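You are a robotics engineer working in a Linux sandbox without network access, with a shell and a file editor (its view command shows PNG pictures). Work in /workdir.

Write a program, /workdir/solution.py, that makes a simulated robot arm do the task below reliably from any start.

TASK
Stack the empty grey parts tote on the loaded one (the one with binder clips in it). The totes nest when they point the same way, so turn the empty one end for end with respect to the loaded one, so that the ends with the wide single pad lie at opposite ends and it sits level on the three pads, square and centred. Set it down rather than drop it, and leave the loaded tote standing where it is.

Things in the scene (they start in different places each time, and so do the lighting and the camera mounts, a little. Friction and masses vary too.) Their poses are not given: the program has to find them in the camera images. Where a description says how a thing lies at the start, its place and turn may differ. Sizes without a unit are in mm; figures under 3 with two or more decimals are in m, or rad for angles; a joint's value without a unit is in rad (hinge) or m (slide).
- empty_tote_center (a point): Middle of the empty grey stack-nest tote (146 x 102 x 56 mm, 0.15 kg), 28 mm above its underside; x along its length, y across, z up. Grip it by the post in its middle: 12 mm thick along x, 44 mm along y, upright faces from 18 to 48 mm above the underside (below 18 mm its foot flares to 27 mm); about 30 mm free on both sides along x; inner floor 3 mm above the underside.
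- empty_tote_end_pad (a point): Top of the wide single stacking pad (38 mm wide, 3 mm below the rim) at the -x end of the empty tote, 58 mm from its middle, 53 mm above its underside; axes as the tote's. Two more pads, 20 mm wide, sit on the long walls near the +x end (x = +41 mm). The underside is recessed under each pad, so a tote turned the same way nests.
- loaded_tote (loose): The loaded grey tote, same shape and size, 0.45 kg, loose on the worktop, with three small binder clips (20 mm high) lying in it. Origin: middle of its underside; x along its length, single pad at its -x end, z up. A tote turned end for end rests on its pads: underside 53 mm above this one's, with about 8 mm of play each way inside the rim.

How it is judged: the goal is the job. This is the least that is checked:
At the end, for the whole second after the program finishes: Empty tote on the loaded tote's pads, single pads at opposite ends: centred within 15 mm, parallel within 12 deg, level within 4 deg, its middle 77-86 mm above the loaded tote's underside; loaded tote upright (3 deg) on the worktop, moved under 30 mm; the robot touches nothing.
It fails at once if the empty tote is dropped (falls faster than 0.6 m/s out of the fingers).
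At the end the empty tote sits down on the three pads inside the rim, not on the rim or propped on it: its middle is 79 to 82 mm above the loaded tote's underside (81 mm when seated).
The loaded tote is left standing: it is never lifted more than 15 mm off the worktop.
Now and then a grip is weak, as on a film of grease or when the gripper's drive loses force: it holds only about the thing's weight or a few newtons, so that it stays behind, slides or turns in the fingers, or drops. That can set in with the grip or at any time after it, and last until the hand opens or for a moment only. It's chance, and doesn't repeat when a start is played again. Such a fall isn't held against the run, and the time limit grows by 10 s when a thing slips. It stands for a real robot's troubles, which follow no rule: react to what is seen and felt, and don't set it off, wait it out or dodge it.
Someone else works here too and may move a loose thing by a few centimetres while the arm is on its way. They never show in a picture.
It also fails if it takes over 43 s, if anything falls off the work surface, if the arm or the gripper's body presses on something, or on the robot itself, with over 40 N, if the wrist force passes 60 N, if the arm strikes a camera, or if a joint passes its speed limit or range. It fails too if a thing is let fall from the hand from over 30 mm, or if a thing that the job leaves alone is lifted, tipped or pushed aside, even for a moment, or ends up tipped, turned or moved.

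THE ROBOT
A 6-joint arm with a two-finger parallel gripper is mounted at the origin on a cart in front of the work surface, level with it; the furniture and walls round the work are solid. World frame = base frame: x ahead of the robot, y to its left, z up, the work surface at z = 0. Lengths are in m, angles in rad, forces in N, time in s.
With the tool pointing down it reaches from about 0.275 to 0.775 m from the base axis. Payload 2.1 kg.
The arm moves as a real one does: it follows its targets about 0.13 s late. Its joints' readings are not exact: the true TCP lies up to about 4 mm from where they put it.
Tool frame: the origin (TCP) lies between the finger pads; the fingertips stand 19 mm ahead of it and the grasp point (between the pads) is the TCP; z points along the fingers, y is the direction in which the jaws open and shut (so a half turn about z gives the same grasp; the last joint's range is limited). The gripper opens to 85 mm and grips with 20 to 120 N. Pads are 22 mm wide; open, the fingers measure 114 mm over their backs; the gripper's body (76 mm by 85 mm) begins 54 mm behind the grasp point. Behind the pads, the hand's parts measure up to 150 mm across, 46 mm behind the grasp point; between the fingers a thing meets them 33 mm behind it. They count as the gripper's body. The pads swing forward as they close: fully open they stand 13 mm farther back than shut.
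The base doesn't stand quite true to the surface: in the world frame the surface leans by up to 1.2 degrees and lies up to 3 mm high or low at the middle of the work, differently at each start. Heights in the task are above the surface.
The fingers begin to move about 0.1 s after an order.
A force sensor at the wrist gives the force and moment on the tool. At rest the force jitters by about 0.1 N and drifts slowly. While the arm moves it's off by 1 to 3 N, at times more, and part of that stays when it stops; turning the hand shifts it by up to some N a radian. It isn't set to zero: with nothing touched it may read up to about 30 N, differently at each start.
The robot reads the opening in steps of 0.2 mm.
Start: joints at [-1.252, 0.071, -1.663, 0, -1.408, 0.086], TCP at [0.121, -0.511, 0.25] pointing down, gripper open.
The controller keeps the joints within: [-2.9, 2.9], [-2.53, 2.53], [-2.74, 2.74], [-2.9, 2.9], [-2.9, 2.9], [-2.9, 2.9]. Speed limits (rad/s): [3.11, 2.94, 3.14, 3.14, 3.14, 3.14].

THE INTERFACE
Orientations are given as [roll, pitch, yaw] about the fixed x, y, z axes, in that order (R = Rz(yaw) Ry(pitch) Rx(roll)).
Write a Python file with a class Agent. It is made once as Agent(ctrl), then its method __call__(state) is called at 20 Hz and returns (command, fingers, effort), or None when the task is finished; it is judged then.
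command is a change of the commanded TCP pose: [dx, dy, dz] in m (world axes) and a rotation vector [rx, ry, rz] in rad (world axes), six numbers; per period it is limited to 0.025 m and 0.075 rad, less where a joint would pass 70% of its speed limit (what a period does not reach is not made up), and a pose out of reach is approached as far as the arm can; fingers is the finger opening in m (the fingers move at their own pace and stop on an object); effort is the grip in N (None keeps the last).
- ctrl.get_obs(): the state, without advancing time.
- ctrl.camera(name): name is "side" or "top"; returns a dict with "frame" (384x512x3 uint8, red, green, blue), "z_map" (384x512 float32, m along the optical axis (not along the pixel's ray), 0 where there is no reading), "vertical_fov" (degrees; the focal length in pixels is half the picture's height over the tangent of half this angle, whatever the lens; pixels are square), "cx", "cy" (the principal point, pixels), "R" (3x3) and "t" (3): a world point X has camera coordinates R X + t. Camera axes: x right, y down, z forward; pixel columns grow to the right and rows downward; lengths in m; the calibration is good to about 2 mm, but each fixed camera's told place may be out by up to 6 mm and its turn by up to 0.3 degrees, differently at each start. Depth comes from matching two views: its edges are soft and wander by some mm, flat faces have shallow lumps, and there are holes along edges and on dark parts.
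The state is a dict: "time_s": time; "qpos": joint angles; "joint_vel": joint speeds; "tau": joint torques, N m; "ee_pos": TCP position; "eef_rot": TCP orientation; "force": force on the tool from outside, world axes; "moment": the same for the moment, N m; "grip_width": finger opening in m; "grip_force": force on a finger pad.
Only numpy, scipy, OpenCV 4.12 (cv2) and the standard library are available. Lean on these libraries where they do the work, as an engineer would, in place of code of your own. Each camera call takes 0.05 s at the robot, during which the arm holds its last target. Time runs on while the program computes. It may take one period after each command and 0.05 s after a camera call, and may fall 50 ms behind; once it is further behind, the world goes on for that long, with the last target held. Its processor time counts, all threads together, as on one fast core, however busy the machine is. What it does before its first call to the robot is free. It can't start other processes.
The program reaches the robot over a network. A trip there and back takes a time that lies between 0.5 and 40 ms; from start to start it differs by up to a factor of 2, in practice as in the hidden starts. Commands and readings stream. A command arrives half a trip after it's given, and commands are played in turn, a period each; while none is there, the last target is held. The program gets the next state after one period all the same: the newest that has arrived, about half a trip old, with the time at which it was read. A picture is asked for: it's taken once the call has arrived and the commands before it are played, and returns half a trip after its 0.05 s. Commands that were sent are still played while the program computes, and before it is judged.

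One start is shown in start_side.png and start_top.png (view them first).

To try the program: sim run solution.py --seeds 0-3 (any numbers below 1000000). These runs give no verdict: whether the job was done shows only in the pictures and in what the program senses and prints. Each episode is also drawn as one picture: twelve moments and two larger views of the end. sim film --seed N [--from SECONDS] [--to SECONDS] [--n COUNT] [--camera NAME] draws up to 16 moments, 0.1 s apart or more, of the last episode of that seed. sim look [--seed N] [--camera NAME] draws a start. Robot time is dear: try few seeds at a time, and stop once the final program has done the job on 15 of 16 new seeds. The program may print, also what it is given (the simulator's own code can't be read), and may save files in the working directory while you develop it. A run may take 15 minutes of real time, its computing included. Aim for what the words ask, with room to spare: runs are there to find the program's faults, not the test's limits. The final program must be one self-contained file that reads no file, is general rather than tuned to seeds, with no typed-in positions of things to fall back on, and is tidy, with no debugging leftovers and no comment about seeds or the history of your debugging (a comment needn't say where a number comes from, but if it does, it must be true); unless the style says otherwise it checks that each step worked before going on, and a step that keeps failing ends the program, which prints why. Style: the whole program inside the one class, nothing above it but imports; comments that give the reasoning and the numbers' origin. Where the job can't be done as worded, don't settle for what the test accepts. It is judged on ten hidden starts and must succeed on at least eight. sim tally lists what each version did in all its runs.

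View /workdir/start_side.png

View /workdir/start_top.png

```bash
cd /workdir; ls -la; sim --help; sim run --help; nproc; python3 -V
```

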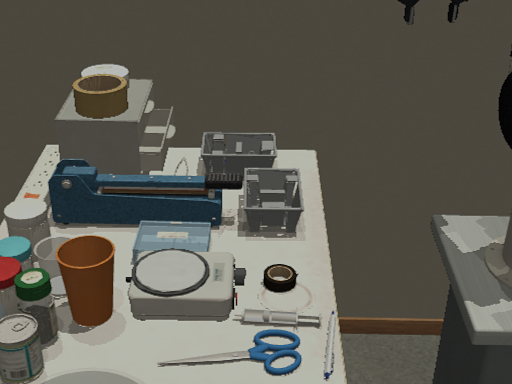

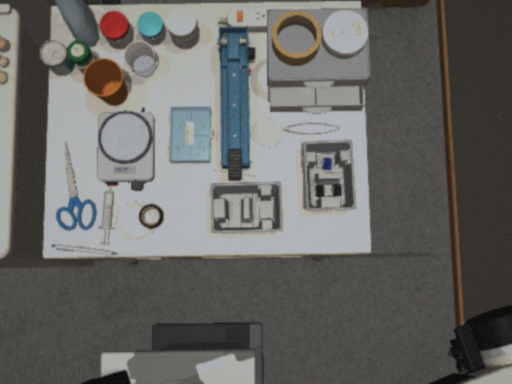

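```text
total 516
drwxr-xr-x  3 agent agent   4096 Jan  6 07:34 .
drwxr-xr-x 23 root  root    4096 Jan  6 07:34 ..
drwxr-xr-x  2 agent agent   4096 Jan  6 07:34 pics
-rw-r--r--  1 agent agent 217935 Jan  1  1970 start_side.png
-rw-r--r--  1 agent agent 292649 Jan  1  1970 start_top.png
usage: sim [-h] {run,look,film,tally} ...

positional arguments:
  {run,look,film,tally}

options:
  -h, --help            show this help message and exit
usage: sim run [-h] [--seeds SEEDS] [--film] program

positional arguments:
  program

options:
  -h, --help     show this help message and exit
  --seeds SEEDS
  --film
4
Python 3.13.15
```

```bash
cd /workdir; sim look --help; sim film --help; sim tally; ls pics; for s in 1 2 3; do sim look --seed $s; done; ls pics; python3 -c "import matplotlib; print(matplotlib.__version__)"; pip list 2>/dev/null
```

```text
usage: sim look [-h] [--seed SEED] [--camera CAMERA]

options:
  -h, --help       show this help message and exit
  --seed SEED
  --camera CAMERA
usage: sim film [-h] [--seed SEED] [--from START] [--to STOP] [--n N]
                [--camera CAMERA]

options:
  -h, --help       show this help message and exit
  --seed SEED
  --from START
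  --to STOP
  --n N
  --camera CAMERA
no runs yet
picture: /workdir/pics/look_1.png
picture: /workdir/pics/look_2.png
picture: /workdir/pics/look_3.png
look_1.png
look_2.png
look_3.png
Traceback (most recent call last):
  File "<string>", line 1, in <module>
    import matplotlib; print(matplotlib.__version__)
    ^^^^^^^^^^^^^^^^^
ModuleNotFoundError: No module named 'matplotlib'
```

View /workdir/pics/look_1.png

View /workdir/pics/look_2.png

View /workdir/pics/look_3.png

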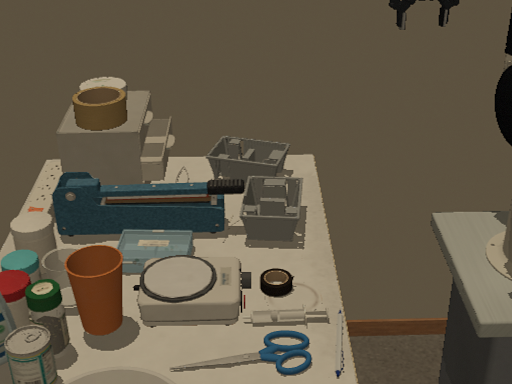

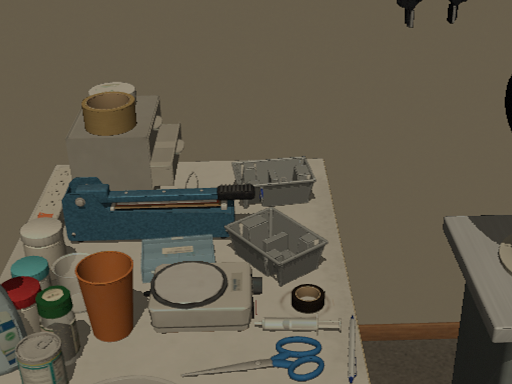

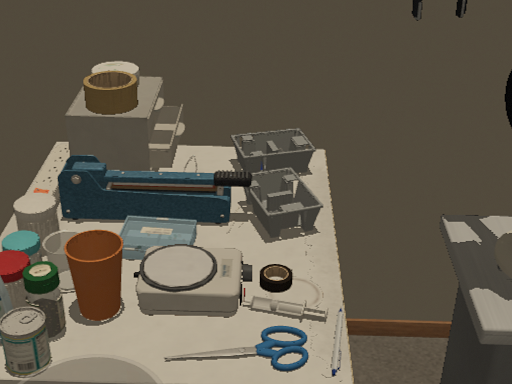

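```bash
cd /workdir; mkdir -p data; cat > cap.py <<'E'
import numpy as np, pickle, time, os
class Agent:
    def __init__(s, ctrl): s.c=ctrl
    def __call__(s, st):
        d={'st':st,'top':[s.c.camera('top') for _ in range(4)],'side':[s.c.camera('side') for _ in range(4)]}
        print(st, s.c.get_obs()['time_s'])
        pickle.dump(d,open('/workdir/data/cap_%d.pkl'%time.time_ns(),'wb'))
        return None
E
time sim run cap.py --seeds 0-5; ls data pics
```

```text
seed 0: ran (1.91 s)
  peaks (forces smoothed over 0.04 s; joint_speed as a share of its limit): {'wrist_N': 0.03, 'joint_speed': 0.0}
  printed:
    {'time_s': 0.0, 'qpos': array([-1.25149884e+00,  7.09408496e-02, -1.66333409e+00,  7.16019425e-05,
           -1.40771371e+00,  8.64965978e-02]), 'joint_vel': array([ 9.86941309e-04, -3.27852154e-04, -9.68528274e-04, -5.30017092e-04,
           -1.33778258e-03,  6.59995973e-05]), 'tau': array([-8.57116199e-02, -2.35573035e+01,  2.40779367e+01, -8.51194297e-01,
            3.62220010e-02,  1.93767280e-02]), 'ee_pos': array([ 0.12114335, -0.51079641,  0.25007498]), 'eef_rot': array([-3.14155648e+00,  4.00617229e-04, -1.33800707e+00]), 'force': array([  9.6600672 ,  18.94201534, -31.75181955]), 'moment': array([ 0.67075093, -0.02754585,  0.18909268]), 'grip_force': 0.0, 'grip_width': 0.08542799999999999} 0.6
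seed 1: ran (2.0 s)
  peaks (forces smoothed over 0.04 s; joint_speed as a share of its limit): {'wrist_N': 0.04, 'joint_speed': 0.0}
  printed:
    {'time_s': 0.0, 'qpos': array([-1.25150727e+00,  7.09451319e-02, -1.66374662e+00,  6.55063323e-05,
           -1.40771090e+00,  8.65009271e-02]), 'joint_vel': array([-2.25980065e-04,  3.11494561e-04, -1.59067683e-03, -6.41798979e-05,
            2.35264556e-03,  1.40928630e-03]), 'tau': array([  0.42394718, -23.83316871,  21.45496432,  -0.79981084,
             0.07446216,   0.04509893]), 'ee_pos': array([ 0.12108748, -0.51064728,  0.24986748]), 'eef_rot': array([ 3.14158706e+00,  8.12546159e-04, -1.33801886e+00]), 'force': array([  2.92448402, -17.79034502,  -8.18041512]), 'moment': array([ 0.06141372, -0.01403801,  0.07278944]), 'grip_force': 0.0, 'grip_width': 0.08542799999999999} 0.6833
seed 2: ran (1.92 s)
  peaks (forces smoothed over 0.04 s; joint_speed as a share of its limit): {'wrist_N': 0.02, 'joint_speed': 0.0}
  printed:
    {'time_s': 0.0, 'qpos': array([-1.25149289e+00,  7.09416220e-02, -1.66374683e+00,  7.25050949e-05,
           -1.40771525e+00,  8.65021973e-02]), 'joint_vel': array([-0.00050157, -0.0007061 ,  0.00080027,  0.00040618,  0.00077078,
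           -0.00156339]), 'tau': array([ -0.19832069, -23.61354421,  21.47619521,  -0.86231538,
             0.04304054,  -0.03492623]), 'ee_pos': array([ 0.1210964 , -0.51064362,  0.24986883]), 'eef_rot': array([-3.14159146e+00,  8.14192349e-04, -1.33800689e+00]), 'force': array([ -0.71890235,  -6.99926895, -27.17732957]), 'moment': array([ 0.10857221, -0.41618851,  0.10633925]), 'grip_force': 0.0, 'grip_width': 0.08542799999999999} 0.6083
seed 3: ran (1.91 s)
  peaks (forces smoothed over 0.04 s; joint_speed as a share of its limit): {'wrist_N': 0.04, 'joint_speed': 0.0}
  printed:
    {'time_s': 0.0, 'qpos': array([-1.25148945e+00,  7.09473800e-02, -1.66333623e+00,  7.57506732e-05,
           -1.40770682e+00,  8.65000196e-02]), 'joint_vel': array([-0.00090662,  0.00082168,  0.00045847,  0.00065626, -0.00127292,
           -0.0010681 ]), 'tau': array([-4.87861401e-01, -2.41118070e+01,  2.39957112e+01, -8.35616132e-01,
            3.63041865e-02, -6.93706066e-03]), 'ee_pos': array([ 0.12114963, -0.5107958 ,  0.25007028]), 'eef_rot': array([-3.14155256e+00,  4.02743687e-04, -1.33800177e+00]), 'force': array([ 8.85936881, -0.19495604,  0.51613968]), 'moment': array([-0.01767397, -0.11102333,  0.08231289]), 'grip_force': 0.0, 'grip_width': 0.08542799999999999} 0.6
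seed 4: ran (1.94 s)
  peaks (forces smoothed over 0.04 s; joint_speed as a share of its limit): {'wrist_N': 0.02, 'joint_speed': 0.0}
  printed:
    {'time_s': 0.0, 'qpos': array([-1.25150516e+00,  7.09469566e-02, -1.66374621e+00,  6.81162096e-05,
           -1.40770916e+00,  8.64999765e-02]), 'joint_vel': array([-2.37337338e-04,  3.48675663e-04, -2.29269427e-05, -6.24655749e-04,
           -1.53179557e-03,  1.50573319e-04]), 'tau': array([  0.33168626, -24.04168749,  21.39891727,  -0.79630579,
            -0.02809774,  -0.02656054]), 'ee_pos': array([ 0.12108948, -0.51064734,  0.24986658]), 'eef_rot': array([ 3.14158966e+00,  8.12454631e-04, -1.33801623e+00]), 'force': array([-21.86827734,  -1.68407552,  -6.69813994]), 'moment': array([-0.09883168,  0.60379828,  0.19314683]), 'grip_force': 0.0, 'grip_width': 0.08542799999999999} 0.625
seed 5: ran (1.9 s)
  peaks (forces smoothed over 0.04 s; joint_speed as a share of its limit): {'wrist_N': 0.02, 'joint_speed': 0.0}
  printed:
    {'time_s': 0.0, 'qpos': array([-1.25149495e+00,  7.06309934e-02, -1.66374799e+00,  6.95811627e-05,
           -1.40771410e+00,  8.64977797e-02]), 'joint_vel': array([ 3.77758648e-04,  1.51702955e-03, -8.38602459e-04, -8.71231870e-04,
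            1.47999612e-03, -6.52166293e-05]), 'tau': array([-1.61355315e-01, -2.72788170e+01,  2.14412543e+01, -8.15459471e-01,
           -1.38190640e-03,  2.25813149e-02]), 'ee_pos': array([ 0.1210985 , -0.51065619,  0.25003082]), 'eef_rot': array([-3.14156749e+00,  5.04489761e-04, -1.33800403e+00]), 'force': array([  4.49069966, -22.33641166,  -4.31099216]), 'moment': array([-1.52295801, -0.16637678, -0.73847969]), 'grip_force': 0.0, 'grip_width': 0.08542799999999999} 0.5917
6 run
data:
cap_1799220930436335527.pkl
cap_1799220930478112706.pkl
cap_1799220930905045682.pkl
cap_1799220931418654169.pkl
cap_1799220937529317620.pkl
cap_1799220937578619985.pkl

pics:
look_1.png
look_2.png
look_3.png

real	0m14.089s
user	0m0.024s
sys	0m0.004s
```

```bash
cd /workdir; cat > v.py <<'E'
import pickle,glob,numpy as np,cv2
np.set_printoptions(precision=4,suppress=True)
def load(): return [pickle.load(open(f,'rb')) for f in sorted(glob.glob('data/cap_*'))]
def cloud(c,z=None):
    z=c['z_map'] if z is None else z
    f=192/np.tan(np.radians(c['vertical_fov'])/2)
    v,u=np.mgrid[:384,:512]
    P=np.stack([(u-c['cx'])/f*z,(v-c['cy'])/f*z,z],-1)
    return (P-c['t'])@c['R']
if __name__=='__main__':
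  D=load();rows=[]
  for d in D:
    for n in('top','side'):
        c=d[n][0];print(n,c['vertical_fov'],c['cx'],c['cy'],-c['R'].T@c['t'],c['R'][2], c.keys())
  for i,d in enumerate(D):
    row=[]
    c=d['top'][0]
    sl=np.s_[110:270,190:390]
    row.append(cv2.resize(c['frame'][sl][...,::-1],None,fx=3,fy=3,interpolation=cv2.INTER_CUBIC))
    for z in (c['z_map'],np.median([x['z_map'] for x in d['top']],0)):
        h=cloud(c,z)[...,2]
        im=cv2.applyColorMap(np.clip((h+.01)/.08*255,0,255).astype('uint8'),cv2.COLORMAP_TURBO);im[z==0]=0
        row.append(cv2.resize(im[sl],None,fx=3,fy=3,interpolation=0))
    rows.append(np.hstack(row))
  cv2.imwrite('a.png',np.vstack(rows[:3]));cv2.imwrite('b.png',np.vstack(rows[3:]))
E
python3 v.py
```

View /workdir/a.png

View /workdir/b.png

```text
top 32.67425979486935 256.4050519256596 189.71697140136493 [ 0.2639 -0.1699  1.3769] [ 0.1471  0.0083 -0.9891] dict_keys(['frame', 'z_map', 'vertical_fov', 'cx', 'cy', 'R', 't'])
side 28.938571427819856 262.9976633735836 184.34583011206607 [0.4556 0.9991 0.6986] [ 0.0116 -0.873  -0.4876] dict_keys(['frame', 'z_map', 'vertical_fov', 'cx', 'cy', 'R', 't'])
top 32.67425979486935 256.4050519256596 189.71697140136493 [ 0.2712 -0.1808  1.3868] [ 0.144   0.0165 -0.9894] dict_keys(['frame', 'z_map', 'vertical_fov', 'cx', 'cy', 'R', 't'])
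side 28.938571427819856 262.9976633735836 184.34583011206607 [0.49   0.9958 0.7133] [-0.004  -0.8714 -0.4906] dict_keys(['frame', 'z_map', 'vertical_fov', 'cx', 'cy', 'R', 't'])
top 32.67425979486935 256.4050519256596 189.71697140136493 [ 0.3123 -0.1525  1.362 ] [ 0.1036 -0.0077 -0.9946] dict_keys(['frame', 'z_map', 'vertical_fov', 'cx', 'cy', 'R', 't'])
side 28.938571427819856 262.9976633735836 184.34583011206607 [0.499  1.0114 0.7008] [-0.0299 -0.8783 -0.4772] dict_keys(['frame', 'z_map', 'vertical_fov', 'cx', 'cy', 'R', 't'])
top 32.67425979486935 256.4050519256596 189.71697140136493 [ 0.2905 -0.1585  1.3667] [ 0.1441  0.0093 -0.9895] dict_keys(['frame', 'z_map', 'vertical_fov', 'cx', 'cy', 'R', 't'])
side 28.938571427819856 262.9976633735836 184.34583011206607 [0.47   0.9979 0.695 ] [-0.0067 -0.8811 -0.473 ] dict_keys(['frame', 'z_map', 'vertical_fov', 'cx', 'cy', 'R', 't'])
top 32.67425979486935 256.4050519256596 189.71697140136493 [ 0.2669 -0.1794  1.3851] [ 0.1516  0.0128 -0.9884] dict_keys(['frame', 'z_map', 'vertical_fov', 'cx', 'cy', 'R', 't'])
side 28.938571427819856 262.9976633735836 184.34583011206607 [0.4986 0.9884 0.7075] [-0.0268 -0.8673 -0.497 ] dict_keys(['frame', 'z_map', 'vertical_fov', 'cx', 'cy', 'R', 't'])
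top 32.67425979486935 256.4050519256596 189.71697140136493 [ 0.3079 -0.151   1.3609] [ 0.1347 -0.0125 -0.9908] dict_keys(['frame', 'z_map', 'vertical_fov', 'cx', 'cy', 'R', 't'])
side 28.938571427819856 262.9976633735836 184.34583011206607 [0.4847 1.0143 0.7019] [-0.002  -0.8854 -0.4648] dict_keys(['frame', 'z_map', 'vertical_fov', 'cx', 'cy', 'R', 't'])
```

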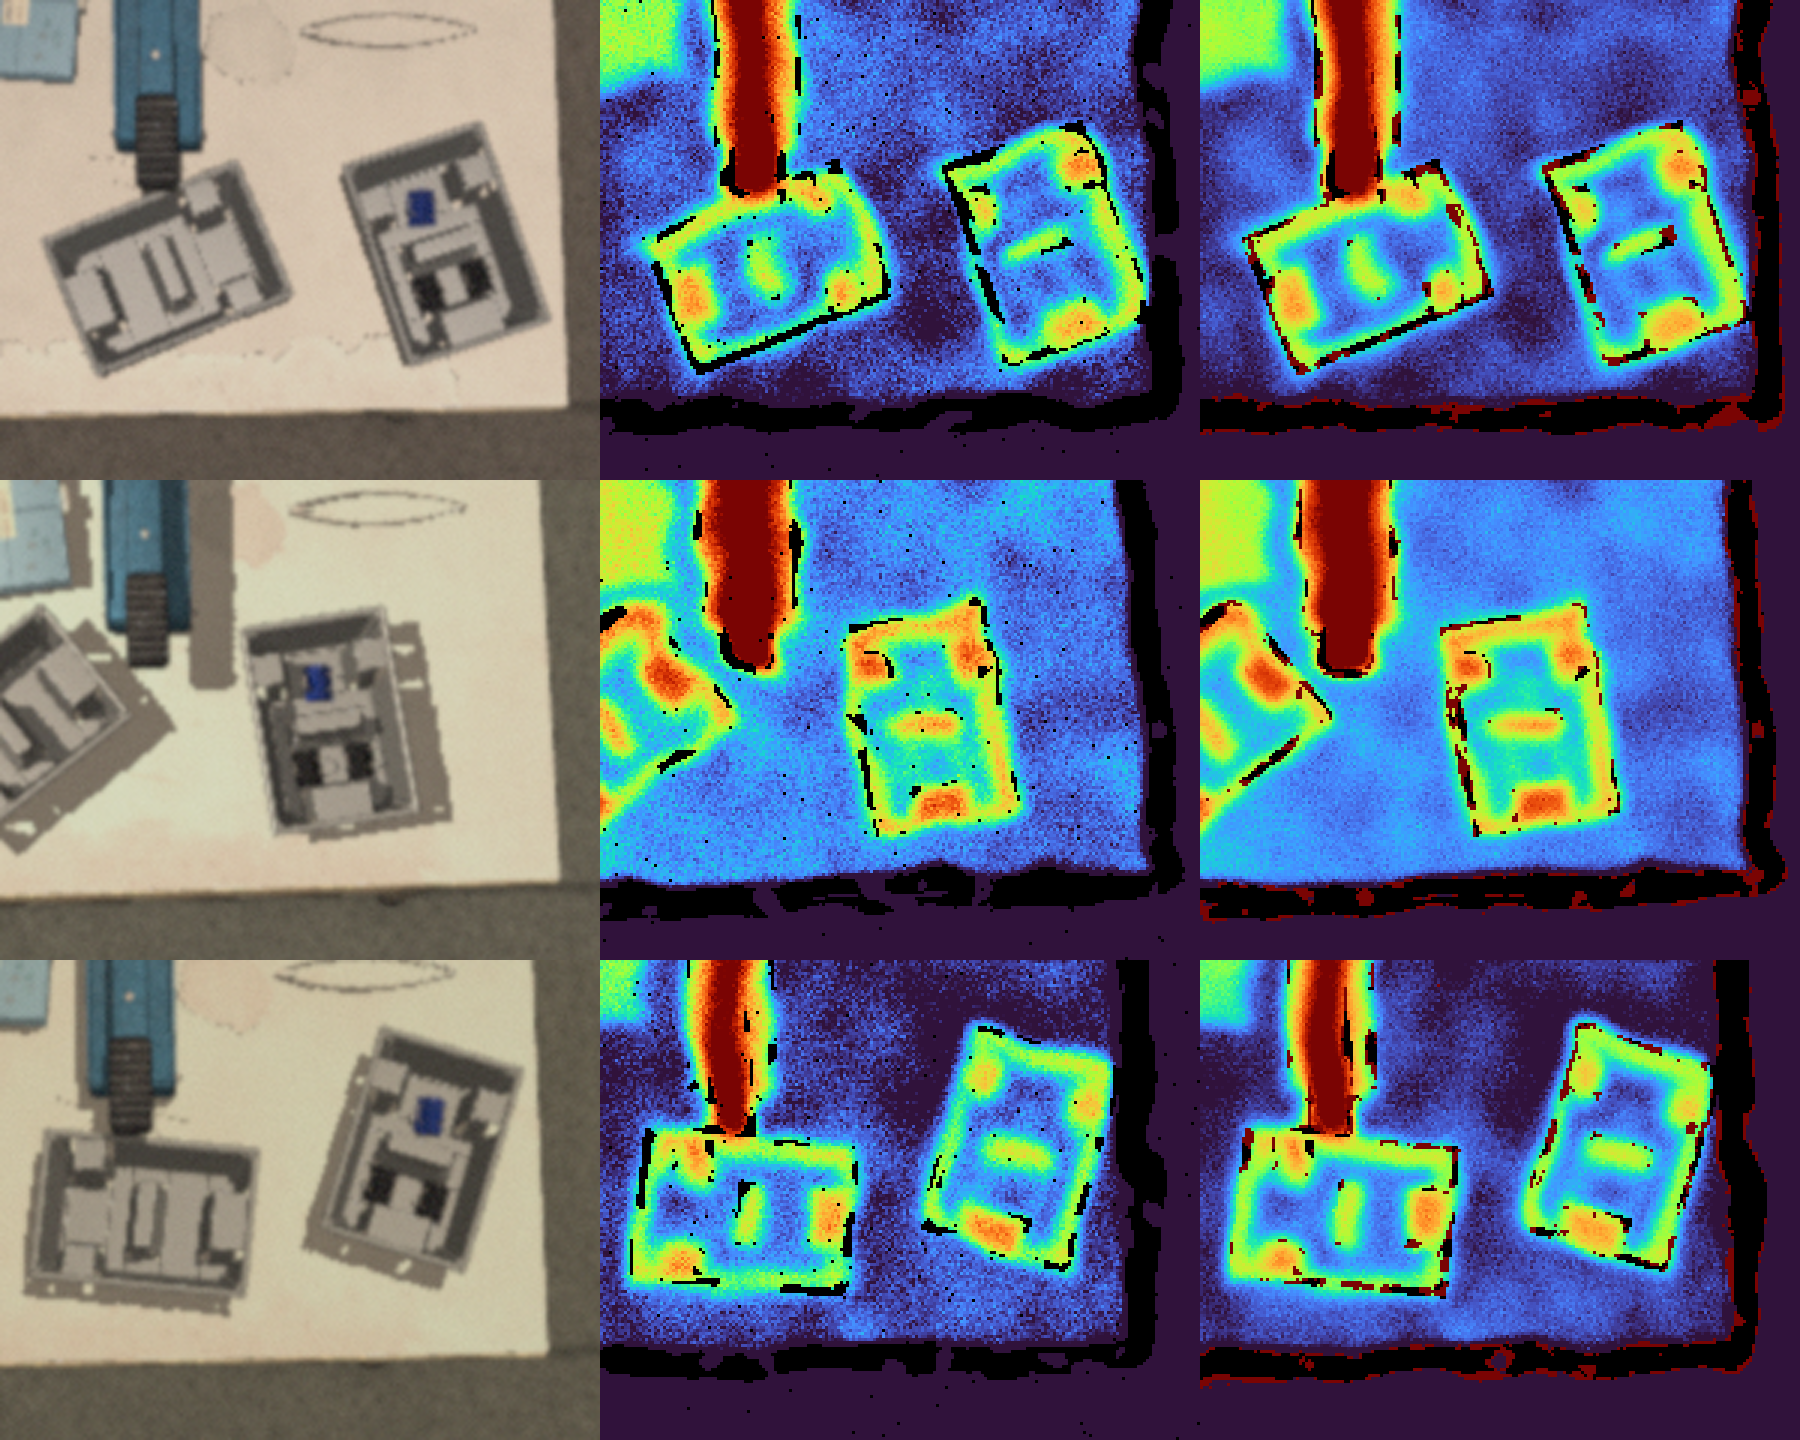

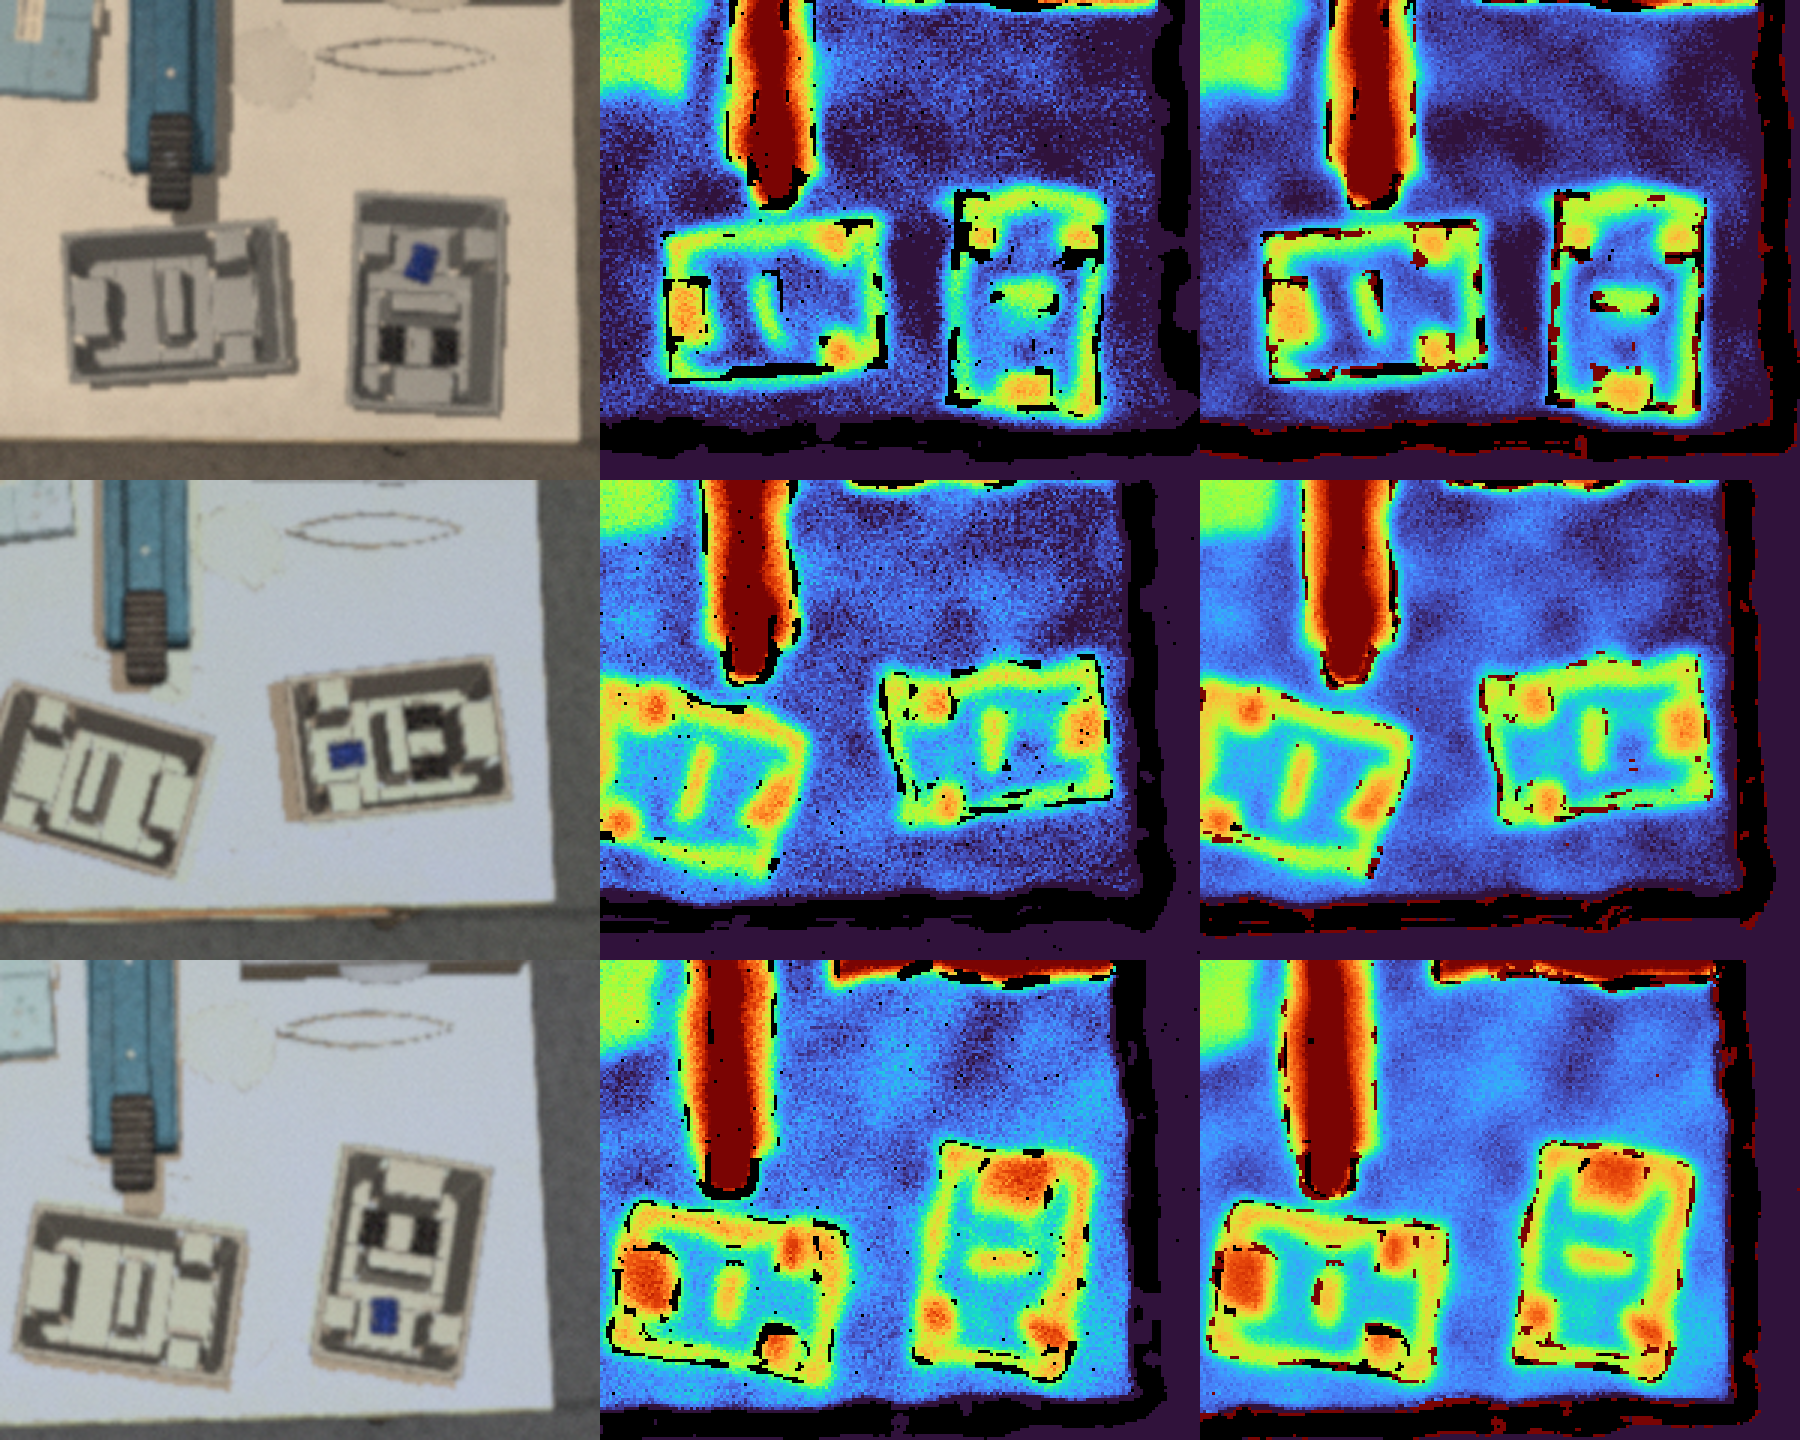

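```bash
cd /workdir; cat > v2.py <<'E'
from v import *
D=load();rows=[]
for i,d in enumerate(D):
    row=[]
    c=d['side'][0]
    sl=np.s_[115:290,180:350]
    fr=np.mean([x['frame'] for x in d['side']],0)
    row.append(cv2.resize(np.clip(fr[sl][...,::-1]*1.4,0,255).astype('uint8'),None,fx=3,fy=3,interpolation=cv2.INTER_CUBIC))
    for z in (c['z_map'],):
        h=cloud(c,z)[...,2]
        im=cv2.applyColorMap(np.clip((h+.01)/.12*255,0,255).astype('uint8'),cv2.COLORMAP_TURBO);im[z==0]=0
        row.append(cv2.resize(im[sl],None,fx=3,fy=3,interpolation=0))
    rows.append(np.hstack(row))
cv2.imwrite('a.png',np.hstack([np.vstack(rows[:3]),np.vstack(rows[3:])]))
d=D[3]
fr=np.mean([x['frame'] for x in d['top']],0)[160:260,200:370,::-1]
a=cv2.resize(fr.astype('uint8'),None,fx=10,fy=10,interpolation=cv2.INTER_CUBIC)
fr=d['top'][0]['frame'][160:260,200:370,::-1]
b=cv2.resize(fr.astype('uint8'),None,fx=10,fy=10,interpolation=0)
cv2.imwrite('b.png',np.vstack([a,b]))
E
python3 v2.py
```

View /workdir/a.png

View /workdir/b.png

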